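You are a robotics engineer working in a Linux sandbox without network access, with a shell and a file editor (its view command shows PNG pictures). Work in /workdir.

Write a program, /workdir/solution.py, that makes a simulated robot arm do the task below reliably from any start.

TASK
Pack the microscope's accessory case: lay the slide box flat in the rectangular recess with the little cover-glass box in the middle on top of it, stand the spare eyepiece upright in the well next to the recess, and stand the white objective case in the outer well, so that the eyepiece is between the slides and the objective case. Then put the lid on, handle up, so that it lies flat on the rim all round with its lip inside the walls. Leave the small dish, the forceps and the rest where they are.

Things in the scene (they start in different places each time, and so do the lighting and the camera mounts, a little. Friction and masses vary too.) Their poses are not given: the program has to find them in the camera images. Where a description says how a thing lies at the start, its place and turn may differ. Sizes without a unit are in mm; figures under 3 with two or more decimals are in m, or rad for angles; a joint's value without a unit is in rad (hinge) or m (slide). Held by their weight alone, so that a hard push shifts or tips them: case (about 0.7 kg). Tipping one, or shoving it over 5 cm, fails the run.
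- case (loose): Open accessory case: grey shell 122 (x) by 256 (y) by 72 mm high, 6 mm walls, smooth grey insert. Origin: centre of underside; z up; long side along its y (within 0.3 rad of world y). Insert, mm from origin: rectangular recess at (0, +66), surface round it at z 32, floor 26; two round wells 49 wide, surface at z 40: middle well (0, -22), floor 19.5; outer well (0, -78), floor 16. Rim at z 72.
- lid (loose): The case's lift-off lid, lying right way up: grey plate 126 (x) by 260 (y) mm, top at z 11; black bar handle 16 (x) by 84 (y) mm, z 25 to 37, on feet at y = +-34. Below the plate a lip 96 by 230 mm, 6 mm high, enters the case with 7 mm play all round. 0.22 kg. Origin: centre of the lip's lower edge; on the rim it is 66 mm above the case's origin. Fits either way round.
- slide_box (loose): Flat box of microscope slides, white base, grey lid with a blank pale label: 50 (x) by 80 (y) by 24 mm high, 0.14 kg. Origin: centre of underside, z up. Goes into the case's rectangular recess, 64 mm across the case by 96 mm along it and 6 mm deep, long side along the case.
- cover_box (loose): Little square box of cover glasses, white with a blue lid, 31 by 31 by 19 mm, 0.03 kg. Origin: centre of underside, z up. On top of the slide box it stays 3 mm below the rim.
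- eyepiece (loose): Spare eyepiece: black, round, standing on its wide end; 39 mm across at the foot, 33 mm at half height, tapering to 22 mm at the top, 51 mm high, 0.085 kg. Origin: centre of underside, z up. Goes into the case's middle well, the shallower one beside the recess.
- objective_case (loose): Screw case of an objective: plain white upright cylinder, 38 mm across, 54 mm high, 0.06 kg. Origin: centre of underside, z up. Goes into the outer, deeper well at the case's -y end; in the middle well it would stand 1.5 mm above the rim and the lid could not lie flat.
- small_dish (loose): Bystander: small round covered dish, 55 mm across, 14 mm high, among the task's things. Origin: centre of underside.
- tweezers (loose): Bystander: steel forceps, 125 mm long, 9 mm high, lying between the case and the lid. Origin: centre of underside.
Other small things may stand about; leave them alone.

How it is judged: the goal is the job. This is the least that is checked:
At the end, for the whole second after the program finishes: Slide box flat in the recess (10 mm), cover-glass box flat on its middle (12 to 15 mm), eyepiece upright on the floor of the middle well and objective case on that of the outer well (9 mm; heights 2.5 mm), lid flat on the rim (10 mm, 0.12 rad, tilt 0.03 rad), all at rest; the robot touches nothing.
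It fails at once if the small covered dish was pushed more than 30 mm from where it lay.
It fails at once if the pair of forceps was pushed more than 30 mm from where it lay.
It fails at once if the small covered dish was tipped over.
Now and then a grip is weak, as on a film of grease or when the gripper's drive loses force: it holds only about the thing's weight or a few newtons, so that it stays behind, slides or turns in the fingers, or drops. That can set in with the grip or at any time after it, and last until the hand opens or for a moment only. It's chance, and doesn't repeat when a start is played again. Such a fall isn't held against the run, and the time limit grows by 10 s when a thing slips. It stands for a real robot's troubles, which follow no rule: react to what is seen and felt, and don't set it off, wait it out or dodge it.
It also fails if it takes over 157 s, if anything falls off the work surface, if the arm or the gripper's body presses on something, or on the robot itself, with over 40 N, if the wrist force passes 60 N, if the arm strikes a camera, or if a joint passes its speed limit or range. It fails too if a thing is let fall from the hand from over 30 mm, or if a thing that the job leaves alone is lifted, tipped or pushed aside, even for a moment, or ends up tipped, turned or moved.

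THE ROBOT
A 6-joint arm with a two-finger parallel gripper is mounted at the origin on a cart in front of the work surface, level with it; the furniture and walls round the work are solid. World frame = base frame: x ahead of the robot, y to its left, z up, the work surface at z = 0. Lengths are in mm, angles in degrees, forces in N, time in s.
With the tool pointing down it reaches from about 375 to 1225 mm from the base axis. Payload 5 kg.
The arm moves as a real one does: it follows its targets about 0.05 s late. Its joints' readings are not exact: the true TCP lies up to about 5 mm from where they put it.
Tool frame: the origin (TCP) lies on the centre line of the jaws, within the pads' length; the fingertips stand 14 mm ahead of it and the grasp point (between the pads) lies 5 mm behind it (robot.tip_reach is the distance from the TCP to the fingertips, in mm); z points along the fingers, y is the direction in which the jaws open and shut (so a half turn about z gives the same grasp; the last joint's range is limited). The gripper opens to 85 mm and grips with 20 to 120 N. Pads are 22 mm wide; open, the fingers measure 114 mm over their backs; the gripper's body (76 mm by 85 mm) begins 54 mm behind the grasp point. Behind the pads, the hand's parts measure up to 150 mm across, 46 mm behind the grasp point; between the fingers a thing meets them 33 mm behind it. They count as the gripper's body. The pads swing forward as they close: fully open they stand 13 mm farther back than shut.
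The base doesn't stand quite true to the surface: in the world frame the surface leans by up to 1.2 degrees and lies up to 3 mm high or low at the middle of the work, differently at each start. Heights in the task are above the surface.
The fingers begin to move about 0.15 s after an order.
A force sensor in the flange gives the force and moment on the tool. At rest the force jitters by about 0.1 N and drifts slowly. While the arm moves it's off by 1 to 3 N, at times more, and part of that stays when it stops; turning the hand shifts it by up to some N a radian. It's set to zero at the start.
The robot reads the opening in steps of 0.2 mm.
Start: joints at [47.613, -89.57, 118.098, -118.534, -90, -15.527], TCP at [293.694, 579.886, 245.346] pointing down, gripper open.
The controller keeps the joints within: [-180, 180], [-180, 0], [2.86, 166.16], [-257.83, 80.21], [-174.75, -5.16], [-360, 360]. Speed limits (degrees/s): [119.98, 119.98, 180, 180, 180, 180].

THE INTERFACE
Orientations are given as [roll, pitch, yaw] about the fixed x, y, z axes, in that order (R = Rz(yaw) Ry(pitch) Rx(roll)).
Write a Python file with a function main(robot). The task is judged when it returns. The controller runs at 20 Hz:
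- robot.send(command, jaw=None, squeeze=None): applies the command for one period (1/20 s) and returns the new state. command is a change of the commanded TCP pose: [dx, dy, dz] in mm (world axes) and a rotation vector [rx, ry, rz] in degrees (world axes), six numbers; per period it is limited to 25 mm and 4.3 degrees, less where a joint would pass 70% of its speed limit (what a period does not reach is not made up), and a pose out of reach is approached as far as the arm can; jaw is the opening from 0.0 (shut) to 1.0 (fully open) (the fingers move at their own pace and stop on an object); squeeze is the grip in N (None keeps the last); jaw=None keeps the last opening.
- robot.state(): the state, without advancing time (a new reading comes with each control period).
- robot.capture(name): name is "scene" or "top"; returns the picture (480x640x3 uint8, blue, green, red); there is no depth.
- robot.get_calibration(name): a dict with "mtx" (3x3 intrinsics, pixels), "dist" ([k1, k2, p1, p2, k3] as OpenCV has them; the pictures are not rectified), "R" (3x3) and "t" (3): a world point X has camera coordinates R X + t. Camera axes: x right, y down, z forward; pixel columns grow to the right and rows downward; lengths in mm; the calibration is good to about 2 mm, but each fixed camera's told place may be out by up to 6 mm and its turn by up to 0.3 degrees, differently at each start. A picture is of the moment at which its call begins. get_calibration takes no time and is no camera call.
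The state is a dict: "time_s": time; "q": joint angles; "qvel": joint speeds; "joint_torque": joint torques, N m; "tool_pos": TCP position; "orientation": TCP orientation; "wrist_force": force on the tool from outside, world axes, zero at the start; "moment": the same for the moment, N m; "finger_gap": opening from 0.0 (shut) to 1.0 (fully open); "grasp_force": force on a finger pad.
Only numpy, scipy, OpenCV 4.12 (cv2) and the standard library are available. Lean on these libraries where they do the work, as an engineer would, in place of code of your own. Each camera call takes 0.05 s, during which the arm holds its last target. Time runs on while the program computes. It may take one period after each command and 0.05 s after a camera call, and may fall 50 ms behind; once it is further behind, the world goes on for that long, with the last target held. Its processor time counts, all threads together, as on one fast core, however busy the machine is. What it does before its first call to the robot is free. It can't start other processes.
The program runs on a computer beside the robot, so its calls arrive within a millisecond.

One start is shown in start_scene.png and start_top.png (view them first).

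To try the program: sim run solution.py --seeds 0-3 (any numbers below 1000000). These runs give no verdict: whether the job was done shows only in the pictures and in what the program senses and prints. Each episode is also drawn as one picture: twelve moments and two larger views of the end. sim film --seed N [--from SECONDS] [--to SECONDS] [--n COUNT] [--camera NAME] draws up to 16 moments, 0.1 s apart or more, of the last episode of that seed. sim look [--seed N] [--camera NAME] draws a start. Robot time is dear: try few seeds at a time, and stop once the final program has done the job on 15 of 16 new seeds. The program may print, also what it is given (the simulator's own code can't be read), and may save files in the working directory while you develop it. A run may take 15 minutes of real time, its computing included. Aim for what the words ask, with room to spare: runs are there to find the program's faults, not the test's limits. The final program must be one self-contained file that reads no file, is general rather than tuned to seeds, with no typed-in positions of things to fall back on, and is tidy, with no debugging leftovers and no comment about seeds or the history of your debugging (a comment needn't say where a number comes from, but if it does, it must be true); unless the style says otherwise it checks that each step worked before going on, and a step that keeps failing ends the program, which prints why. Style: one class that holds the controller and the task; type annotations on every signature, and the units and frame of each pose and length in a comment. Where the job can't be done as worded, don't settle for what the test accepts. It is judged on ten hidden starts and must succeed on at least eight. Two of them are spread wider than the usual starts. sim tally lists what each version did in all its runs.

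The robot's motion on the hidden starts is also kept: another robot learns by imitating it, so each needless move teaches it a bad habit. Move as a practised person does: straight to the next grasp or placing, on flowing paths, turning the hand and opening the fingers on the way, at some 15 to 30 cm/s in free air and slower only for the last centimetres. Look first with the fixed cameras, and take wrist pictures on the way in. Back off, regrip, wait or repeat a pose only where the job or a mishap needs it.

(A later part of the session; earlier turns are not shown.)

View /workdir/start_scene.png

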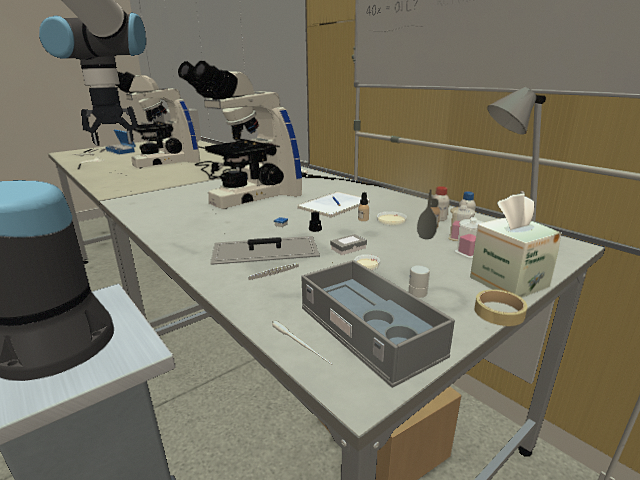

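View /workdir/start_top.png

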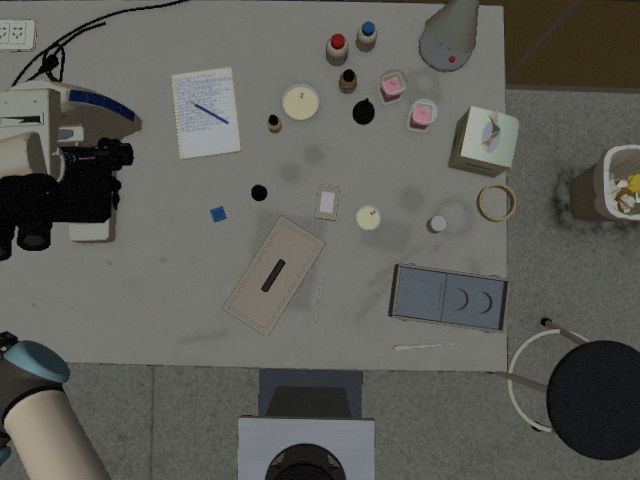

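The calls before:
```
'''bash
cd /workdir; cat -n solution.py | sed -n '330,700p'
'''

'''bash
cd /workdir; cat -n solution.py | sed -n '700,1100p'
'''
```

```text
   330	
   331	    bend = np.linalg.norm(np.gradient(np.gradient(points, axis=0), axis=0), axis=1) / step ** 2
   332	    turning = np.linalg.norm(np.gradient(turns, axis=0), axis=1) / step
   333	    limit = np.minimum(np.sqrt(ACCELERATION / (bend + 1e-9)), TURN_SPEED / (turning + 1e-9))
   334	    limit = np.r_[np.minimum(limit[:-1], SPEED), 0]
   335	    braking = 2 * ACCELERATION * way
   336	    speed = np.sqrt(np.minimum.accumulate((limit ** 2 + braking)[::-1])[::-1] - braking + 1e-6)
   337	    return np.column_stack([way, speed, points, turns])
   338	
   339	
   340	class Packer:
   341	    """The controller and the task."""
   342	
   343	    def __init__(self, robot: Any) -> None:
   344	        self.robot = robot
   345	        self.state = robot.state()
   346	        self.calibration = {name: robot.get_calibration(name) for name in CAMERA}
   347	        self.x = np.zeros(len(SIGMA))
   348	        self.covariance = np.diag(SIGMA ** 2)
   349	        self.rest: dict[str, float] = {}  # height of each standing thing, mm, surface frame
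   350	        self.tumble = dict.fromkeys(SHAPES, 0)  # how many times each thing has tipped over
   351	        self.pictures: dict[str, tuple[Array, Array]] = {}  # latest picture and its joint angles
   352	        self.command = self.reported_pose()  # the controller's target, world frame as reported
   353	        self.clutter = np.zeros(MAP_CELLS, bool)  # cells of the surface map that are taken
   354	        self.spectrum = np.zeros(MAP_CELLS, np.complex64)  # Fourier transform of the map's edges
   355	        self.table_colour = np.ones(3)
   356	        self.first_picture = np.zeros(0)  # from the top camera
   357	        self.changed = np.zeros(MAP_CELLS, bool)  # cells that look different since then
   358	        self.grip: tuple[float, float] | None = None  # opening (mm) and pad force (N) on a load
   359	        self.slipped = False  # whether the load has been felt to move in the fingers
   360	        self.packed: list[str] = []
   361	
   362	    # ---------------------------------------------------------------- geometry
   363	
   364	    def camera_pose(self, camera: str, x: Array) -> Array:
   365	        """World pose of a camera, corrected by the filter state x."""
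   366	        told = np.eye(4)
   367	        told[:3, :3] = self.calibration[camera]["R"].T
   368	        told[:3, 3] = -told[:3, :3] @ self.calibration[camera]["t"]
   369	        return told @ pose(*x[CAMERA[camera]].reshape(2, 3))
   370	
   371	    def project(self, camera: str, points: Array, x: Array) -> Array:
   372	        """Pixels [column, row] of world points (mm)."""
   373	        frame, told = self.camera_pose(camera, x), self.calibration[camera]
   374	        local = (points - frame[:3, 3]) @ frame[:3, :3]
   375	        flat = local[..., :2] / local[..., 2:]
   376	        r2 = (flat ** 2).sum(-1, keepdims=True)
   377	        k1, k2, _, _, k3 = told["dist"]
   378	        flat = flat * (1 + r2 * (k1 + r2 * (k2 + r2 * k3)))
   379	        return flat * told["mtx"].diagonal()[:2] + told["mtx"][:2, 2]
   380	
   381	    def eye(self, camera: str, frame: Array) -> Array:
   382	        """Where a camera is (mm) in the frame with this world pose."""
   383	        return moved(np.linalg.inv(frame), self.camera_pose(camera, self.x)[:3, 3])
   384	
   385	    def standing(self, name: str, x: Array) -> Array:
   386	        """Pose of a thing in the surface frame for the filter state x."""
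   387	        px, py, yaw = x[THING[name]]
   388	        return pose((px, py, self.rest[name]), (0, 0, yaw)) @ tumble_pose(name, self.tumble[name])
   389	
   390	    def thing_pose(self, name: str, x: Array) -> Array:
   391	        """World pose of a thing for the filter state x."""
   392	        return surface_pose(x) @ self.standing(name, x)
   393	
   394	    def relative(self, spot: Array, name: str) -> Array:
   395	        """A spot [x, y] of the surface frame in a thing's frame, mm."""
   396	        x, y, yaw = self.x[THING[name]]
   397	        return heading(yaw + np.array([0, 90])) @ (spot[:2] - (x, y))
   398	
   399	    def is_over(self, spot: Array, name: str) -> bool:
   400	        """Whether a spot [x, y] (mm, surface frame) is within a thing's outline."""
   401	        return name in self.rest and bool(
   402	            (2 * np.abs(self.relative(spot, name)) < SHAPES[name]["size"][:2]).all())
   403	
   404	    def floor_at(self, spot: Array, name: str, tumble: int) -> float:
   405	        """The height (mm) at which a thing would rest at a spot [x, y] of the surface frame."""
   406	        if name not in JOBS:
   407	            return 0.0
   408	        if name != "slide box" and name != "lid" and self.is_over(spot, "slide box"):
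   409	            return self.rest["slide box"] + SHAPES["slide box"]["size"][2]
   410	        if not self.is_over(spot, "case"):
   411	            on_lid = name != "lid" and self.is_over(spot, "lid")
   412	            return LID_PLATE if on_lid else 0.0
   413	        inside = self.relative(spot, "case")
   414	        hollows = [name] if name in ("slide box", "lid") else ["eyepiece", "objective case"]
   415	        for x, y, z in (JOBS[hollow]["seat"] for hollow in hollows):
   416	            if np.hypot(*inside - (x, y)) < 9 and not tumble:
   417	                return z
   418	        if name == "lid":
   419	            return SHAPES["case"]["size"][2]
   420	        return INSERT_LOW if inside[1] > INSERT_STEP else INSERT_HIGH
   421	
   422	    def place_of(self, name: str) -> Array:
   423	        """The place of a standing thing."""
   424	        return np.insert(self.x[THING[name]], 2, self.rest[name])
   425	
   426	    def assume(self, name: str, place: Array) -> None:
   427	        """Forget what was known of a thing and take it to stand at about this place."""
   428	        index, self.x, self.covariance = THING[name], self.x.copy(), self.covariance.copy()
   429	        self.x[index], self.rest[name] = place[[0, 1, 3]], place[2]
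   430	        self.covariance[index, :] = self.covariance[:, index] = 0
   431	        self.covariance[index, index] = SIGMA[index] ** 2
   432	
   433	    def follow_hand(self, name: str, picked: Array, released: Array, floor: float,
   434	                    doubt: float) -> None:
   435	        """Move a thing in the filter as the hand did between two sets of joint angles, onto a
   436	        floor this high (mm), give or take `doubt` mm. Seeing it there then shows the arm's error."""
   437	        def arrival(x: Array) -> Array:
   438	            start, end = (np.linalg.inv(surface_pose(x)) @ link_poses(joints + x[JOINTS])[5]
   439	                          for joints in (picked, released))
   440	            along_pads = (x[THING[name]][:2] - start[:2, 3]) @ start[:2, 0]
   441	            return np.r_[end[:2, 3] + along_pads * end[:2, 0], wrapped(jaw_yaw_of(end), 180)]
   442	
   443	        index, place = THING[name], arrival(self.x)
   444	        change = np.eye(len(self.x))
   445	        change[index] = 0
   446	        for i in np.r_[JOINTS, SURFACE, index]:
   447	            change[index, i] = (arrival(self.x + .01 * np.eye(len(self.x))[i]) - place) / .01
   448	        self.x[index], self.rest[name] = place, floor
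   449	        self.covariance = change @ self.covariance @ change.T
   450	        self.covariance[index, index] += np.array([doubt, doubt, 2 * doubt]) ** 2
   451	
   452	    # ---------------------------------------------------------------- seeing
   453	
   454	    def capture(self, camera: str) -> None:
   455	        """Take a picture and note the joint angles that go with it."""
   456	        joints = self.robot.state()["q"]
   457	        self.pictures[camera] = (self.robot.capture(camera).astype(np.float32), joints)
   458	
   459	    def fit(self, camera: str, picture: Array, edges: Array, frame: Callable[[Array], Array],
   460	            index: Array, faint: float, least: float) -> float:
   461	        """Match edge samples (mm, in the frame whose world pose is frame(x)) with a picture.
   462	        Returns the share of them that is there; from `least` on the filter is updated."""
   463	        def pixels_at(x: Array, shift: Any = 0.0) -> Array:
   464	            return self.project(camera, moved(frame(x), edges[:, :3] + shift), x)
   465	
   466	        pixels = pixels_at(self.x)
   467	        low, high = pixels.min(0).astype(int) - 20, pixels.max(0).astype(int) + 21
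   468	        if (low < 0).any() or (high > picture.shape[1::-1]).any():
   469	            return 0.0
   470	        normals = (pixels_at(self.x, edges[:, 3:6]) - pixels)[:, ::-1] * (1, -1)
   471	        normals /= np.linalg.norm(normals, axis=1, keepdims=True)
   472	        dark = edges[:, 6] * np.sign(((pixels_at(self.x, (0, 0, 1)) - pixels) * normals).sum(1))
   473	        slope = np.zeros((len(edges), 2, len(self.x)))
   474	        for i in np.r_[CAMERA[camera], index]:
   475	            slope[..., i] = (pixels_at(self.x + .01 * (np.arange(len(self.x)) == i)) - pixels) / .01
   476	
   477	        # The best whole-pixel shift, within what the filter allows, is where the matching starts.
   478	        spread = slope.mean(0) @ self.covariance @ slope.mean(0).T + .5 * np.eye(2)
   479	        shifts = np.mgrid[-16:17, -16:17].reshape(2, -1).T
   480	        distance = (shifts @ (np.linalg.inv(spread) + np.eye(2) / 12) * shifts).sum(1)
   481	        shifts, distance = shifts[distance < 16], distance[distance < 16]
   482	        patch, facing = picture[low[1]:high[1], low[0]:high[0]], normals @ (1, -1j)
   483	        column, row = (np.rint(pixels - low).astype(int) + shifts[:, None]).transpose(2, 0, 1)
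   484	        found = edge_field(patch, faint)[row, column] * facing ** 2
   485	        if dark.any():
   486	            found = np.where(dark, darkening_field(patch, faint)[row, column] * facing * dark, found)
   487	        found = found.real.mean(1)
   488	        offset = shifts[np.argmax(found - .004 * distance)] + np.zeros_like(pixels)
   489	
   490	        # An outline's errors are mostly common to its samples, so many samples count as few.
   491	        rows = np.einsum("ni,nij->nj", normals, slope)
   492	        prior = np.linalg.inv(self.covariance)
   493	        # Edges show a little too far in or out, so the outline's size is not taken as a measure.
   494	        swell = (normals * (pixels - pixels.mean(0))).sum(1)
   495	        for reach in (3.0, 2.0, 1.5, 1.5):
   496	            gap, clear = nearest_edges(picture, pixels + offset, normals, dark, reach, faint)
   497	            weight = clear / (1 + (2 * gap / reach) ** 2) * EDGE_WEIGHT / len(edges)
   498	            free = rows - np.outer(swell, weight * swell @ rows / (weight @ swell ** 2 + 1e-6))
   499	            covariance = np.linalg.inv(prior + free.T * weight @ free)
   500	            change = covariance @ free.T @ (weight * (gap + (offset * normals).sum(1)))
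   501	            offset = slope @ change
   502	        support = float(np.mean(clear * np.exp(-gap ** 2)))
   503	        if support >= least:
   504	            self.x, self.covariance = self.x + change, covariance
   505	        return support
   506	
   507	    def behind_arm(self, camera: str, points: Array) -> Array:
   508	        """Which world points (mm) the arm hides in a camera's latest picture."""
   509	        links = link_poses(self.pictures[camera][1])
   510	        elbow, wrist1, wrist2, wrist3, tcp = (link[:3, 3] for link in links[1:])
   511	        out, down = links[2][:3, 2], links[5][:3, 2]
   512	        limbs = [(elbow + 40 * out, wrist1 + 40 * out, 60), (wrist1, wrist2, 62),
   513	                 (wrist2, wrist3, 58), (wrist3 - 30 * down, tcp - 30 * down, 62)]
   514	        eye = self.camera_pose(camera, self.x)[:3, 3]
   515	        rays = (points - eye) / np.linalg.norm(points - eye, axis=1, keepdims=True)
   516	        hidden = np.zeros(len(points), bool)
   517	        for start, end, radius in limbs:
   518	            balls = np.linspace(start, end, int(np.linalg.norm(end - start) / 30) + 2) - eye
   519	            hidden |= ((balls ** 2).sum(1) - (rays @ balls.T) ** 2 < radius ** 2).any(1)
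   520	        return hidden
   521	
   522	    def sight_thing(self, name: str, camera: str, least: float = .35) -> float | None:
   523	        """Fit a thing to a camera's latest picture. Returns the share of its edges that is
   524	        there, or None if too much of it is hidden to tell."""
   525	        frame, step = self.thing_pose(name, self.x), 3 + SHAPES[name]["size"][1] / 60
   526	        edges = visible_edges(name, self.tumble[name], self.eye(camera, frame), step)
   527	        points = moved(frame, edges[:, :3])
   528	        hidden = self.behind_arm(camera, points)
   529	        for other in self.rest.keys() - {name}:
   530	            other_frame = self.thing_pose(other, self.x)
   531	            hidden |= hidden_by(SHAPES[other], moved(np.linalg.inv(other_frame), points),
   532	                                self.eye(camera, other_frame))
   533	        if hidden.mean() > .4:
   534	            return None
   535	        return self.fit(camera, self.pictures[camera][0], edges[~hidden],
   536	                        lambda x: self.thing_pose(name, x), np.r_[SURFACE, THING[name]],
   537	                        3.0 if camera == "top" else 6.0, least)
   538	
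   539	    def sight_wrist(self, camera: str) -> float:
   540	        """Fit the wrist's marks to a camera's latest picture: from above its blue cap, from the
   541	        side the bright band above the gripper. Returns the share of their edges that is there."""
   542	        picture, joints = self.pictures[camera]
   543	
   544	        def frame(x: Array) -> Array:
   545	            """World pose of the wrist: at the TCP, z up the tool axis, y away from the arm."""
   546	            wrist = link_poses(joints + x[JOINTS])[4]
   547	            return wrist @ pose((*x[MARKS], LINKS[5][0]), (180, 0, 0))
   548	
   549	        eye = self.eye(camera, frame(self.x))
   550	        if camera == "top":
   551	            edges = circle(CAP_RADIUS, CAP_SHOULDER, 0, 4)
   552	            near = edges[:, :2] @ eye[:2] > CAP_RADIUS ** 2
   553	            outward = edges[:, 1] / CAP_RADIUS
   554	            edges[near, 2] = np.minimum(CAP_HEM - CAP_SLANT * outward[near], CAP_SHOULDER + 10)
   555	            edges[:, 1] -= CAP_INSET
   556	            picture = np.clip(picture[..., 0] - picture[..., 2], -5, 40) * 1.5
   557	        else:
   558	            arcs = np.vstack([circle(BAND_RADIUS, BAND_TOP, 0, 4),
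   559	                              circle(MOUNT_RADIUS, MOUNT_TOP, 0, 4)])
   560	            arcs[:, 6] = np.where(arcs[:, 2] > MOUNT_TOP, 1, -1)
   561	            facing = arcs[:, :2] @ eye[:2] / np.hypot(*arcs[:, :2].T) / np.hypot(*eye[:2])
   562	            edges = np.vstack([arcs[facing > .5],
   563	                               *flanks(BAND_RADIUS, MOUNT_TOP + 12, BAND_TOP + 10, eye, 4),
   564	                               *flanks(MOUNT_RADIUS, MOUNT_TOP - 36, MOUNT_TOP - 4, eye, 4)])
   565	        return self.fit(camera, picture, edges, frame, np.r_[JOINTS, MARKS], 12.0, .4)
   566	
   567	    def candidates(self, name: str, tumble: int, allowed: Array) -> list[Array]:
   568	        """Likely places of a thing that lies this way, best first, among the allowed cells of the
   569	        surface map."""
   570	        shape, eye = SHAPES[name], self.eye("top", surface_pose(self.x))
   571	        key, yaws = shape_edges(shape["key"], None, 1.0), shape["yaws"]
   572	        if tumble:
   573	            lying = tumble_pose(name, tumble)
   574	            key, yaws = visible_edges(name, tumble, eye[2] * lying[2, :3], 1.0), range(0, 360, 12)
   575	            key[:, :3], key[:, 3:6] = moved(lying, key[:, :3]), key[:, 3:6] @ lying[:3, :3].T
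   576	        height = key[:, 2].mean()
   577	        grow = eye[2] / (eye[2] - height)
   578	        best, best_yaw = np.full(MAP_CELLS, -1.0, np.float32), np.zeros(MAP_CELLS)
   579	        for yaw in yaws:
   580	            turn = np.exp(1j * np.radians(yaw))
   581	            spots = -(key[:, :2] @ (1, 1j)) * turn * grow / MAP_CELL
   582	            kernel = np.zeros(MAP_CELLS, np.complex64)
   583	            np.add.at(kernel, (np.rint(spots.real).astype(int), np.rint(spots.imag).astype(int)),
   584	                      (key[:, 3:5] @ (1, 1j) * turn) ** 2 / len(key))
   585	            score = fft.ifft2(self.spectrum * fft.fft2(kernel)).real
   586	            best_yaw[score > best] = yaw
   587	            best = np.maximum(best, score)
   588	        cells = np.argwhere((best == cv2.dilate(best, np.ones((9, 9)))) & (best > .15))
   589	        cells = sorted((cell for cell in map(tuple, cells) if allowed[cell]),
   590	                       key=lambda cell: -best[cell])
   591	        places = []
   592	        for cell in cells[:60]:
   593	            ray = (MAP_ORIGIN + MAP_CELL * np.array(cell) - eye[:2]) / eye[2]
   594	            floor = 0.0
   595	            for _ in range(3):
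   596	                spot = eye[:2] + ray * (eye[2] - floor - height)
   597	                floor = self.floor_at(spot, name, tumble)
   598	            places.append(np.r_[spot, floor, best_yaw[cell]])
   599	        return places
   600	
   601	    def looks_like(self, name: str) -> bool:
   602	        """Whether the top of a thing, where it is taken to be, has the right colour next to the
   603	        surface's."""
   604	        height = SHAPES[name]["size"][2] / (2 if self.tumble[name] or name == "eyepiece" else 1)
   605	        half = 4 if name == "lid" else 9
   606	        spots = np.array([(x, y, height) for x in (-half, 0, half) for y in (-9, 0, 9)])
   607	        pixels = self.project("top", moved(self.thing_pose(name, self.x), spots), self.x)
   608	        tones = sample(self.pictures["top"][0], pixels[None])[0] / self.table_colour
   609	        tone = np.median(tones, 0)
   610	        if name == "lid":
   611	            return tone.mean() < .7
   612	        if name == "eyepiece":
   613	            return np.sort(tones.max(1))[-2] < .55
   614	        if name == "cover box" and not self.tumble[name]:
   615	            return tone[0] > max(1.7 * tone[2], .5)
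   616	        return name == "case" or (tone.mean() > .8 and tone.max() < 1.6 * tone.min())
   617	
   618	    def footprint(self, name: str, margin: float, in_picture: bool = True) -> Array:
   619	        """The cells of the surface map under a thing, or behind it in the top picture, with
   620	        `margin` mm added all round."""
   621	        width, length, height = SHAPES[name]["size"] + margin * np.array([2, 2, 0])
   622	        outline = (dict(frames=[(width, length, z, 0) for z in (0, height)])
   623	                   if "drums" not in SHAPES[name] else
   624	                   dict(rings=[(width / 2, z, 0) for z in (0, height)]))
   625	        points = moved(self.standing(name, self.x), shape_edges(outline, None, 2.0)[:, :3])
   626	        flat, eye = points[:, :2], self.eye("top", surface_pose(self.x))
   627	        if in_picture:
   628	            flat = eye[:2] + (flat - eye[:2]) * eye[2] / (eye[2] - points[:, 2:])
   629	        hull = cv2.convexHull(np.rint((flat - MAP_ORIGIN) / MAP_CELL).astype(np.int32)[:, ::-1])
   630	        return cv2.fillConvexPoly(np.zeros(MAP_CELLS, np.uint8), hull, 1) > 0
   631	
   632	    def crowding(self, name: str) -> float:
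   633	        """The share of a narrow strip round a thing that is not bare surface."""
   634	        strip = self.footprint(name, 12) & ~self.footprint(name, 6)
   635	        return float(self.clutter[strip].mean()) if strip.any() else 1.0
   636	
   637	    def read_map(self) -> None:
   638	        """Draw the latest top picture onto the surface and note what is seen there."""
   639	        cells = np.moveaxis(np.indices(MAP_CELLS)[:, ::8, ::8] + 3.5, 0, -1)
   640	        coarse = np.dstack([MAP_ORIGIN + MAP_CELL * cells, np.zeros(cells.shape[:2])])
   641	        pixels = self.project("top", moved(surface_pose(self.x), coarse), self.x)
   642	        picture, pixels = self.pictures["top"][0], cv2.resize(pixels, MAP_CELLS[::-1])
   643	        chart = sample(picture, pixels)
   644	        change = cv2.blur(np.abs(cv2.blur(picture - self.first_picture, (3, 3))).max(2), (7, 7))
   645	        self.changed = sample(change, pixels) > 7
   646	        self.table_colour = np.median(chart[::4, ::4], (0, 1))
   647	        self.spectrum = fft.fft2(edge_field(chart, 3.0))
   648	        self.clutter = np.abs(edge_field(chart, 8.0)) > .3
   649	
   650	    def line_at(self, name: str, z: float) -> float:
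   651	        """How clear a fine line across a lying cylinder is near `z` mm on its axis, grey levels."""
   652	        radius = SHAPES[name]["size"][0] / 2
   653	        across, along = np.meshgrid(np.linspace(-9, 9, 9), z + np.arange(-6, 7))
   654	        spots = np.dstack([across, -np.sqrt(radius ** 2 - across ** 2), along])
   655	        pixels = self.project("top", moved(self.thing_pose(name, self.x), spots), self.x)
   656	        grey = sample(self.pictures["top"][0], pixels).mean(2)
   657	        dip = np.median(np.minimum(grey[:-6], grey[6:]) - grey[3:-3], 1)
   658	        return float(dip.max())
   659	
   660	    def find(self, name: str, allowed: Array, fallen: bool) -> bool:
   661	        """Search the allowed cells of the surface map for a thing; if it may have `fallen`, in
   662	        every way it can lie and with both cameras. Returns whether it was found."""
   663	        known, trials = (self.x, self.covariance), []
   664	        for tumble in range(1 + fallen * len(SHAPES[name].get("tumbles", []))):
   665	            self.tumble[name], enough = tumble, len(trials) + 3
   666	            for place in self.candidates(name, tumble, allowed):
   667	                self.assume(name, place)
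   668	                if self.looks_like(name) and (support := self.sight_thing(name, "top")):
   669	                    side = self.sight_thing(name, "scene", .5) if fallen else None
   670	                    support = support if side is None else (2 * support + side) / 3
   671	                    merit = support if fallen else support - .5 * self.crowding(name)
   672	                    trials.append((merit, self.x, self.covariance, place[2], tumble))
   673	                self.x, self.covariance = known
   674	                if len(trials) == enough:
   675	                    break
   676	        best = max(trials, key=lambda trial: trial[0], default=(0.0,))
   677	        if best[0] < (.55 if fallen else .4):
   678	            self.rest.pop(name, None)
   679	            return False
   680	        _, self.x, self.covariance, self.rest[name], self.tumble[name] = best
   681	        return True
   682	
   683	    def find_again(self, name: str) -> bool:
   684	        """Search for a thing that has moved: where the picture differs from the start and where
   685	        it last stood, so that no look-alike in the background is taken for it."""
   686	        allowed = self.changed | (name in self.rest and self.footprint(name, 0))
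   687	        for other in self.rest.keys() - {name, "case", "lid", "slide box"}:
   688	            allowed &= ~self.footprint(other, 0)
   689	        if not self.find(name, allowed, True):
   690	            return False
   691	        shape = SHAPES[name]
   692	        if self.tumble[name] and "seam" in shape:  # only the seam tells its two ends apart
   693	            if self.line_at(name, shape["size"][2] - shape["seam"]) > self.line_at(name, shape["seam"]):
   694	                self.x[THING[name][2]] += 180
   695	        return True
   696	
   697	    def survey(self) -> None:
   698	        """Find all the things."""
   699	        for camera in CAMERA:
   700	            self.capture(camera)
```

```text
   700	            self.capture(camera)
   701	        self.first_picture = self.pictures["top"][0]
   702	        self.read_map()
   703	        for name in SHAPES:
   704	            if not self.find(name, np.ones(MAP_CELLS, bool), False):
   705	                raise RuntimeError(f"the {name} is not to be seen")
   706	        for name in SHAPES:
   707	            self.sight_thing(name, "scene", .5)
   708	        self.sight_wrist("scene")
   709	
   710	    # ---------------------------------------------------------------- moving
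   711	
   712	    def reported_pose(self) -> Array:
   713	        """World pose of the tool as the robot reports it."""
   714	        turn = Rotation.from_euler("xyz", self.state["orientation"], degrees=True)
   715	        return pose(self.state["tool_pos"], turn.as_rotvec(degrees=True))
   716	
   717	    def surface_to_command(self) -> Array:
   718	        """The matrix that turns a true tool pose in the surface frame into the one to command."""
   719	        joints = self.state["q"]
   720	        true = link_poses(joints + self.x[JOINTS])[5]
   721	        return link_poses(joints)[5] @ np.linalg.inv(true) @ surface_pose(self.x)
   722	
   723	    def tool(self) -> Array:
   724	        """The commanded pose of the tool in the surface frame."""
   725	        return np.linalg.inv(self.surface_to_command()) @ self.command
   726	
   727	    def gap(self) -> float:
   728	        """The opening of the jaws, mm."""
   729	        return STROKE * self.state["finger_gap"]
   730	
   731	    def step(self, tool: Array | None = None, gap: float | None = None) -> None:
   732	        """One period towards a tool pose (surface frame) and an opening (mm); None: as before."""
   733	        target = self.command if tool is None else self.surface_to_command() @ tool
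   734	        turn = Rotation.from_matrix(target[:3, :3] @ self.command[:3, :3].T)
   735	        change = [*(target - self.command)[:3, 3], *turn.as_rotvec(degrees=True)]
   736	        self.state = self.robot.send(change, None if gap is None else gap / STROKE, SQUEEZE)
   737	        self.command = target
   738	
   739	    def move(self, via: list[Array], goal: Array, gap: float | None = None, creep: float = 0.0,
   740	             slide: float = 0.0) -> str:
   741	        """Move past the points `via` to the tool pose `goal` (mm, surface frame), setting the
   742	        jaws to `gap` mm once clear of the things. The last `creep` mm are crept, and `slide` mm
   743	        more if the load has slipped. Returns "arrived", "touched" or "lost" (the load)."""
   744	        start = self.tool()
   745	        path = plan_path(start, via, goal)
   746	        forces = [self.state["wrist_force"]]
   747	        gone, speed, empty = 0.0, 0.0, 0  # mm, mm/s, periods with nothing between the pads
   748	        while gone < path[-1, 0] and not (empty > 2 and speed < END_SPEED):
   749	            free = max(path[-1, 0] - gone - creep - slide * self.slipped, 0)
   750	            speed = min(max(speed + ACCELERATION * PERIOD * (-2 if empty else 1), 0),
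   751	                        max(np.interp(gone + speed * PERIOD / 2, *path.T[:2]), TOUCH_SPEED),
   752	                        (TOUCH_SPEED if creep else END_SPEED) + 7 * free)
   753	            gone += speed * PERIOD
   754	            point = np.array([np.interp(gone, path[:, 0], column) for column in path.T[2:]])
   755	            tool = pose(turn=point[3:]) @ start
   756	            tool[:3, 3] = point[:3]
   757	            self.step(tool, gap if point[2] > CRUISE - BEND / 2 else None)
   758	
   759	            forces.append(self.state["wrist_force"])
   760	            push = forces[-1] - np.median(forces[-7:], 0)
   761	            if path[-1, 0] - gone < 2 * BEND and goal[2, 3] < point[2] + .1 and (
   762	                    push[2] > (TOUCH if speed < END_SPEED else KNOCK)):
   763	                return "touched"
   764	            if self.grip:
   765	                empty = empty + 1 if self.state["grasp_force"] < .1 else 0
   766	                self.slipped |= (abs(self.gap() - self.grip[0]) > .5
   767	                                 or abs(self.state["grasp_force"] / self.grip[1] - 1) > .08)
   768	        return "lost" if empty else "arrived"
   769	
   770	    def arch(self, goal: Array, hang: float) -> list[Array]:
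   771	        """The corners (mm, surface frame) of a path up, across and down to the tool pose `goal`,
   772	        for a hand or load whose lowest point hangs `hang` mm below the TCP."""
   773	        return [np.r_[end[:2, 3], max(CRUISE + hang, end[2, 3])] for end in (self.tool(), goal)]
   774	
   775	    def calibrate(self) -> None:
   776	        """Take a picture with each camera and learn from them where the wrist really is."""
   777	        for camera in CAMERA:
   778	            self.capture(camera)
   779	            self.sight_wrist(camera)
   780	
   781	    def release(self, gap: float) -> None:
   782	        """Stop pressing down and open the jaws to `gap` mm."""
   783	        tool = self.tool()
   784	        reached = np.linalg.inv(self.surface_to_command()) @ self.reported_pose()
   785	        tool[2, 3] = max(tool[2, 3], reached[2, 3])
   786	        self.step(tool, gap)
   787	        self.grip = None
   788	        self.calibrate()
   789	        for _ in range(20):
   790	            if self.gap() > gap - 4:
   791	                return
   792	            self.step()
   793	        raise RuntimeError("the jaws do not open")
   794	
   795	    # ---------------------------------------------------------------- the task
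   796	
   797	    def room(self, name: str, in_case: bool) -> Array:
   798	        """For each cell of the surface map the distance (mm) to anything but this thing."""
   799	        taken = (~self.footprint("case", -6, False) if in_case else
   800	                 self.clutter & ~self.footprint(name, 7))
   801	        for other in self.rest.keys() - {name}:
   802	            if not (self.rest[other] < self.rest[name] and self.is_over(self.place_of(name), other)):
   803	                taken |= self.footprint(other, 0, False)
   804	        return MAP_CELL * cv2.distanceTransform(np.uint8(~taken), cv2.DIST_L2, 3)
   805	
   806	    def plan_grasp(self, name: str) -> Array:
   807	        """The tool pose (surface frame) for gripping a standing thing, turned so that the fingers
   808	        have room beside it and the hand has little turning to do."""
   809	        job, place = JOBS[name], self.place_of(name)
   810	        opening = job["opening"]
   811	        now = jaw_yaw_of(self.tool())
   812	        yaws = now + wrapped(place[3] + np.arange(0, 180, job["turn"]) - now, 180)
   813	        room = self.room(name, self.is_over(place, "case"))
   814	
   815	        def room_at(reach: float) -> Array:
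   816	            """Least room (mm) along the backs of the fingers, `reach` mm from the middle."""
   817	            spots = np.stack([side * reach * heading(yaws) + across * heading(yaws + 90)
   818	                              for side in (-1, 1) for across in (-12, 0, 12)], 1)
   819	            return sample(room, ((place[:2] + spots - MAP_ORIGIN) / MAP_CELL)[..., ::-1]).min(1)
   820	
   821	        turning = np.abs(yaws - now) + np.abs(wrapped(yaws - self.place_of("case")[3], 180))
   822	        fingers = np.minimum(room_at(opening / 2 + 4), room_at(opening / 2 + 14))
   823	        knuckles = room_at(opening / 2 + 33)
   824	        merit = 2 * np.minimum(fingers, 14) + np.minimum(knuckles, 14) - turning / 60
   825	        hang = job["tips"] + self.robot.tip_reach - pad_setback(job["width"])
   826	        return hand_pose(place[:3] + (0, 0, hang), yaws[np.argmax(merit)])
   827	
   828	    def enter(self, name: str) -> None:
   829	        """Bring the hand from its start to above the first thing, and calibrate it there."""
   830	        goal = self.plan_grasp(name)
   831	        start = self.tool()[:3, 3]
   832	        above = np.r_[goal[:2, 3], CRUISE + BEND / 2]
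   833	        goal[2, 3] = CRUISE - BEND
   834	        # Tall things stand beside the start, so the hand comes in over the near edge.
   835	        edge = np.array([start[0] + 60, max(start[1] - 240, goal[1, 3]), (start[2] + above[2]) / 2])
   836	        self.move([edge, above], goal, JOBS[name]["opening"])
   837	        self.calibrate()
   838	
   839	    def pick(self, name: str, goal: Array) -> bool:
   840	        """Go to a tool pose (surface frame) and grip a thing there.
   841	        Returns whether it is between the fingers; if not, they are opened again."""
   842	        opening = JOBS[name]["opening"]
   843	        far = np.linalg.norm((goal - self.tool())[:2, 3]) > 15 or self.tumble[name]
   844	        via = self.arch(goal, self.robot.tip_reach) if far else []
   845	        creep = 5.0 if self.tumble[name] or self.rest[name] else 0.0
   846	        if self.is_over(goal[:2, 3], "case"):  # a finger may come down on the rim
   847	            creep = max(SHAPES["case"]["size"][2] + self.robot.tip_reach - goal[2, 3], 10)
   848	        if self.move(via, goal, opening, creep) == "touched":
   849	            self.step(pose((0, 0, 3)) @ self.tool())
   850	        self.step(gap=0.0)
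   851	        self.calibrate()
   852	        for _ in range(20):
   853	            before = self.gap()
   854	            self.step()
   855	            if abs(self.gap() - before) < .3 and self.gap() < opening - 3:
   856	                break
   857	        self.grip, self.slipped = (self.gap(), max(self.state["grasp_force"], 1.0)), False
   858	        if abs(self.gap() - JOBS[name]["width"]) < 7:
   859	            return True
   860	        self.release(opening)
   861	        return False
   862	
   863	    def seat_of(self, name: str) -> Array:
   864	        """The place where a thing belongs."""
   865	        case = self.standing("case", self.x)
   866	        return np.r_[moved(case, np.array(JOBS[name]["seat"])), self.place_of("case")[3]]
   867	
   868	    def is_seated(self, name: str) -> bool:
   869	        """Whether a thing was last seen where it belongs."""
   870	        off = self.place_of(name) - self.seat_of(name)
   871	        askew = abs(wrapped(off[3], 180)) if JOBS[name]["turn"] == 180 else 0.0
   872	        swing = np.radians(askew) * SHAPES[name]["size"][1] / 2
   873	        return bool(np.hypot(*off[:2]) + swing / 2 < JOBS[name]["play"] and abs(off[2]) < 3
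   874	                    and not self.tumble[name])
   875	
   876	    def put(self, name: str) -> bool:
   877	        """Carry the thing in the hand to its seat and let go of it there.
   878	        Returns whether it went all the way down."""
   879	        job, start, seat = JOBS[name], self.tool(), self.seat_of(name)
   880	        picked = self.pictures["top"][1]
   881	        along_pads, _, hang = moved(np.linalg.inv(start), self.place_of(name)[:3])
   882	        slide = SHAPES[name]["size"][2] - job["tips"]  # how far it can slip and still be held
   883	        now = jaw_yaw_of(start)
   884	        goal = hand_pose(seat[:3], now + wrapped(seat[3] - now, 180))
   885	        goal = goal @ pose((-along_pads, 0, OVERTRAVEL - hang))
   886	        outcome = self.move(self.arch(goal, hang), goal, creep=OVERTRAVEL + 2, slide=slide)
   887	        if outcome == "lost":
   888	            self.release(job["opening"])
   889	            self.follow_hand(name, picked, picked, self.rest[name], 3.0)
   890	            return False
   891	
   892	        def short() -> float:
   893	            """How far above its seat the hand has stopped, mm."""
   894	            return self.tool()[2, 3] - hang - seat[2]
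   895	
   896	        # Stopped short with a firm grip, the thing stands on an edge: feel for the way in.
   897	        allowed = 3 + slide * self.slipped
   898	        for side in 4 * heading(seat[3] + np.array([0, 180, 90, 270])):
   899	            if short() < allowed:
   900	                break
   901	            beside = pose((*side, 0)) @ goal
   902	            over = self.tool()[2, 3] + 4
   903	            via = [np.r_[end[:2, 3], over] for end in (self.tool(), beside)]
   904	            self.move(via, beside, creep=over - goal[2, 3])
   905	        down = short() < allowed
   906	        self.release(job["width"] + 12)
   907	        self.follow_hand(name, picked, self.pictures["top"][1], seat[2], 3.0 if self.slipped else .6)
   908	        return down
   909	
   910	    def clear_spot(self, name: str) -> Array:
   911	        """A spot [x, y] (mm, surface frame) well within reach, with bare surface round it and no
   912	        tall thing to its left or right, where the hand can lean to either side."""
   913	        tall = np.zeros(MAP_CELLS, bool)
   914	        for other in self.rest.keys() - {name}:
   915	            tall |= self.footprint(other, -25 * (other == "lid"), False)
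   916	        lean_room = np.ones((round(130 / MAP_CELL), round(260 / MAP_CELL)), np.uint8)
   917	        spots = MAP_ORIGIN + MAP_CELL * np.moveaxis(np.indices(MAP_CELLS), 0, -1)
   918	        merit = (np.minimum(self.room(name, False), 55) - 40 * cv2.dilate(np.uint8(tall), lean_room)
   919	                 - np.linalg.norm(spots - MAP_MIDDLE, axis=2) / 12)
   920	        return spots[np.unravel_index(np.argmax(merit), MAP_CELLS)]
   921	
   922	    def turn_up(self, name: str) -> None:
   923	        """Bring a fallen thing to a clear spot and give it a quarter turn towards upright, with
   924	        the hand leaning one way as it grips and the other way as it lets go."""
   925	        tumble, yaw = self.tumble[name], self.place_of(name)[3]
   926	        spot = pose((*self.clear_spot(name), 0), (0, 0, yaw - wrapped(yaw, 180)))
   927	        laid, turned = (spot @ tumble_pose(name, count) for count in (tumble, tumble - 1))
   928	        reach = self.robot.tip_reach - pad_setback(JOBS[name]["width"])
   929	        for start, end, lean in ((self.standing(name, self.x), laid, 0), (laid, turned, 45)):
   930	            now, across = jaw_yaw_of(self.tool()), start[:3, 0]
   931	            jaw_yaw = now + wrapped(np.degrees(np.arctan2(across[1], across[0])) - now, 180)
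   932	            point = moved(start, np.array([0, 0, SHAPES[name]["hold"]]))
   933	            tool = (pose(point, -lean * across) @ hand_pose((0, 0, 0), jaw_yaw)
   934	                    @ pose((0, 0, 4 - reach + 2 * (lean == 0))))
   935	            if not self.pick(name, tool):
   936	                return
   937	            goal = pose((0, 0, -OVERTRAVEL)) @ end @ np.linalg.inv(start) @ tool
   938	            outcome = self.move(self.arch(goal, 10), goal, creep=OVERTRAVEL + 12)
   939	            self.release(JOBS[name]["opening"])
   940	            if outcome == "lost":
   941	                return
   942	
   943	    def is_there(self, name: str) -> bool | None:
   944	        """Look for a thing where it is taken to be, in the latest pictures.
   945	        Returns whether it is there, or None if it is hidden from both cameras."""
   946	        top, side = self.sight_thing(name, "top", .6), self.sight_thing(name, "scene", .6)
   947	        if top is not None:
   948	            return top > .6 and self.looks_like(name)
   949	        return None if side is None else side > .55
   950	
   951	    def on_view(self) -> list[str]:
   952	        """The packed things that no other packed thing lies on."""
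   953	        if "lid" in self.packed:
   954	            return ["lid"]
   955	        return [name for name in self.packed
   956	                if name != "slide box" or "cover box" not in self.packed]
   957	
   958	    def packing_holds(self) -> bool:
   959	        """Whether the latest pictures show no packed thing out of its seat."""
   960	        return all(self.is_there(name) is not False and self.is_seated(name)
   961	                   for name in self.on_view())
   962	
   963	    def step_aside(self, degrees: float) -> None:
   964	        """Swing the hand round the base by this angle, at cruising height and near the robot."""
   965	        tool = self.tool()
   966	        bearing = np.degrees(np.arctan2(tool[1, 3], tool[0, 3])) + degrees
   967	        spot = 450 * heading(np.clip(bearing, -58, 40))
   968	        goal = hand_pose((*spot, CRUISE + BEND), jaw_yaw_of(tool))
   969	        self.move(self.arch(goal, BEND)[:1], goal)
   970	
   971	    def look_again(self, name: str) -> None:
   972	        """After a mishap with a thing, clear the view, find everything anew and note what is
   973	        packed."""
   974	        for degrees in (-24, 55):
   975	            self.step_aside(degrees)
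   976	            self.calibrate()
   977	            self.read_map()
   978	            shown = [other for other in JOBS if other not in self.packed] + self.on_view()
   979	            missing = [] if self.find_again(name) else [name]
   980	            for other in ["case", *shown]:
   981	                if other != name and not missing and (
   982	                        other not in self.rest or self.is_there(other) is False):
   983	                    missing += [] if self.find_again(other) else [other]
   984	            if not missing:
   985	                self.packed = [other for other in JOBS
   986	                               if other not in shown or self.is_seated(other)]
   987	                return
   988	            name = missing[0]
   989	        raise RuntimeError(f"the {name} is not to be seen after a mishap")
   990	
   991	    def pack(self, name: str, check: bool) -> bool:
   992	        """One attempt at packing a thing; if `check`, what is packed already is looked at while
   993	        the fingers close. Returns whether all went well."""
   994	        if self.tumble[name]:
   995	            self.turn_up(name)
   996	            return False
   997	        if not self.pick(name, self.plan_grasp(name)):
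   998	            return False
   999	        if check and not self.packing_holds():
  1000	            self.release(JOBS[name]["opening"])
  1001	            return False
  1002	        if not self.put(name):
  1003	            return False
  1004	        self.packed.append(name)
  1005	        if name != "lid":
  1006	            return True
  1007	        self.move([], pose((0, 0, 50)) @ self.tool())
  1008	        self.calibrate()
  1009	        return self.packing_holds()
  1010	
  1011	    def stayed_behind(self, name: str) -> bool:
  1012	        """Whether a thing slid out of the rising fingers and is seen to stand under them."""
  1013	        offset = self.tool()[:3, 3] - self.place_of(name)[:3]
  1014	        return bool(np.hypot(*offset[:2]) < 15 and offset[2] > SHAPES[name]["size"][2]
  1015	                    and not self.tumble[name] and name not in self.packed and not self.is_over(self.place_of(name), "case")
  1016	                    and self.is_there(name))
  1017	
  1018	    def run(self) -> None:
  1019	        """Do the whole job."""
  1020	        self.survey()
  1021	        self.enter(next(iter(JOBS)))
  1022	        failures, went_well = dict.fromkeys(JOBS, 0), True
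  1023	        while name := next((name for name in JOBS if name not in self.packed), None):
  1024	            if failures[name] == ATTEMPTS:
  1025	                raise RuntimeError(f"the {name} is not packed after {ATTEMPTS} attempts")
  1026	            went_well = self.pack(name, check=went_well)
  1027	            if not went_well:
  1028	                failures[name] += 1
  1029	                if not self.stayed_behind(name):
  1030	                    self.look_again(name)
  1031	
  1032	
  1033	def main(robot: Any) -> None:
  1034	    """Pack the case; a step that keeps failing ends the program with the reason."""
  1035	    cv2.setNumThreads(1)
  1036	    try:
  1037	        Packer(robot).run()
  1038	    except RuntimeError as error:
  1039	        print(f"Stopped: {error}")
```

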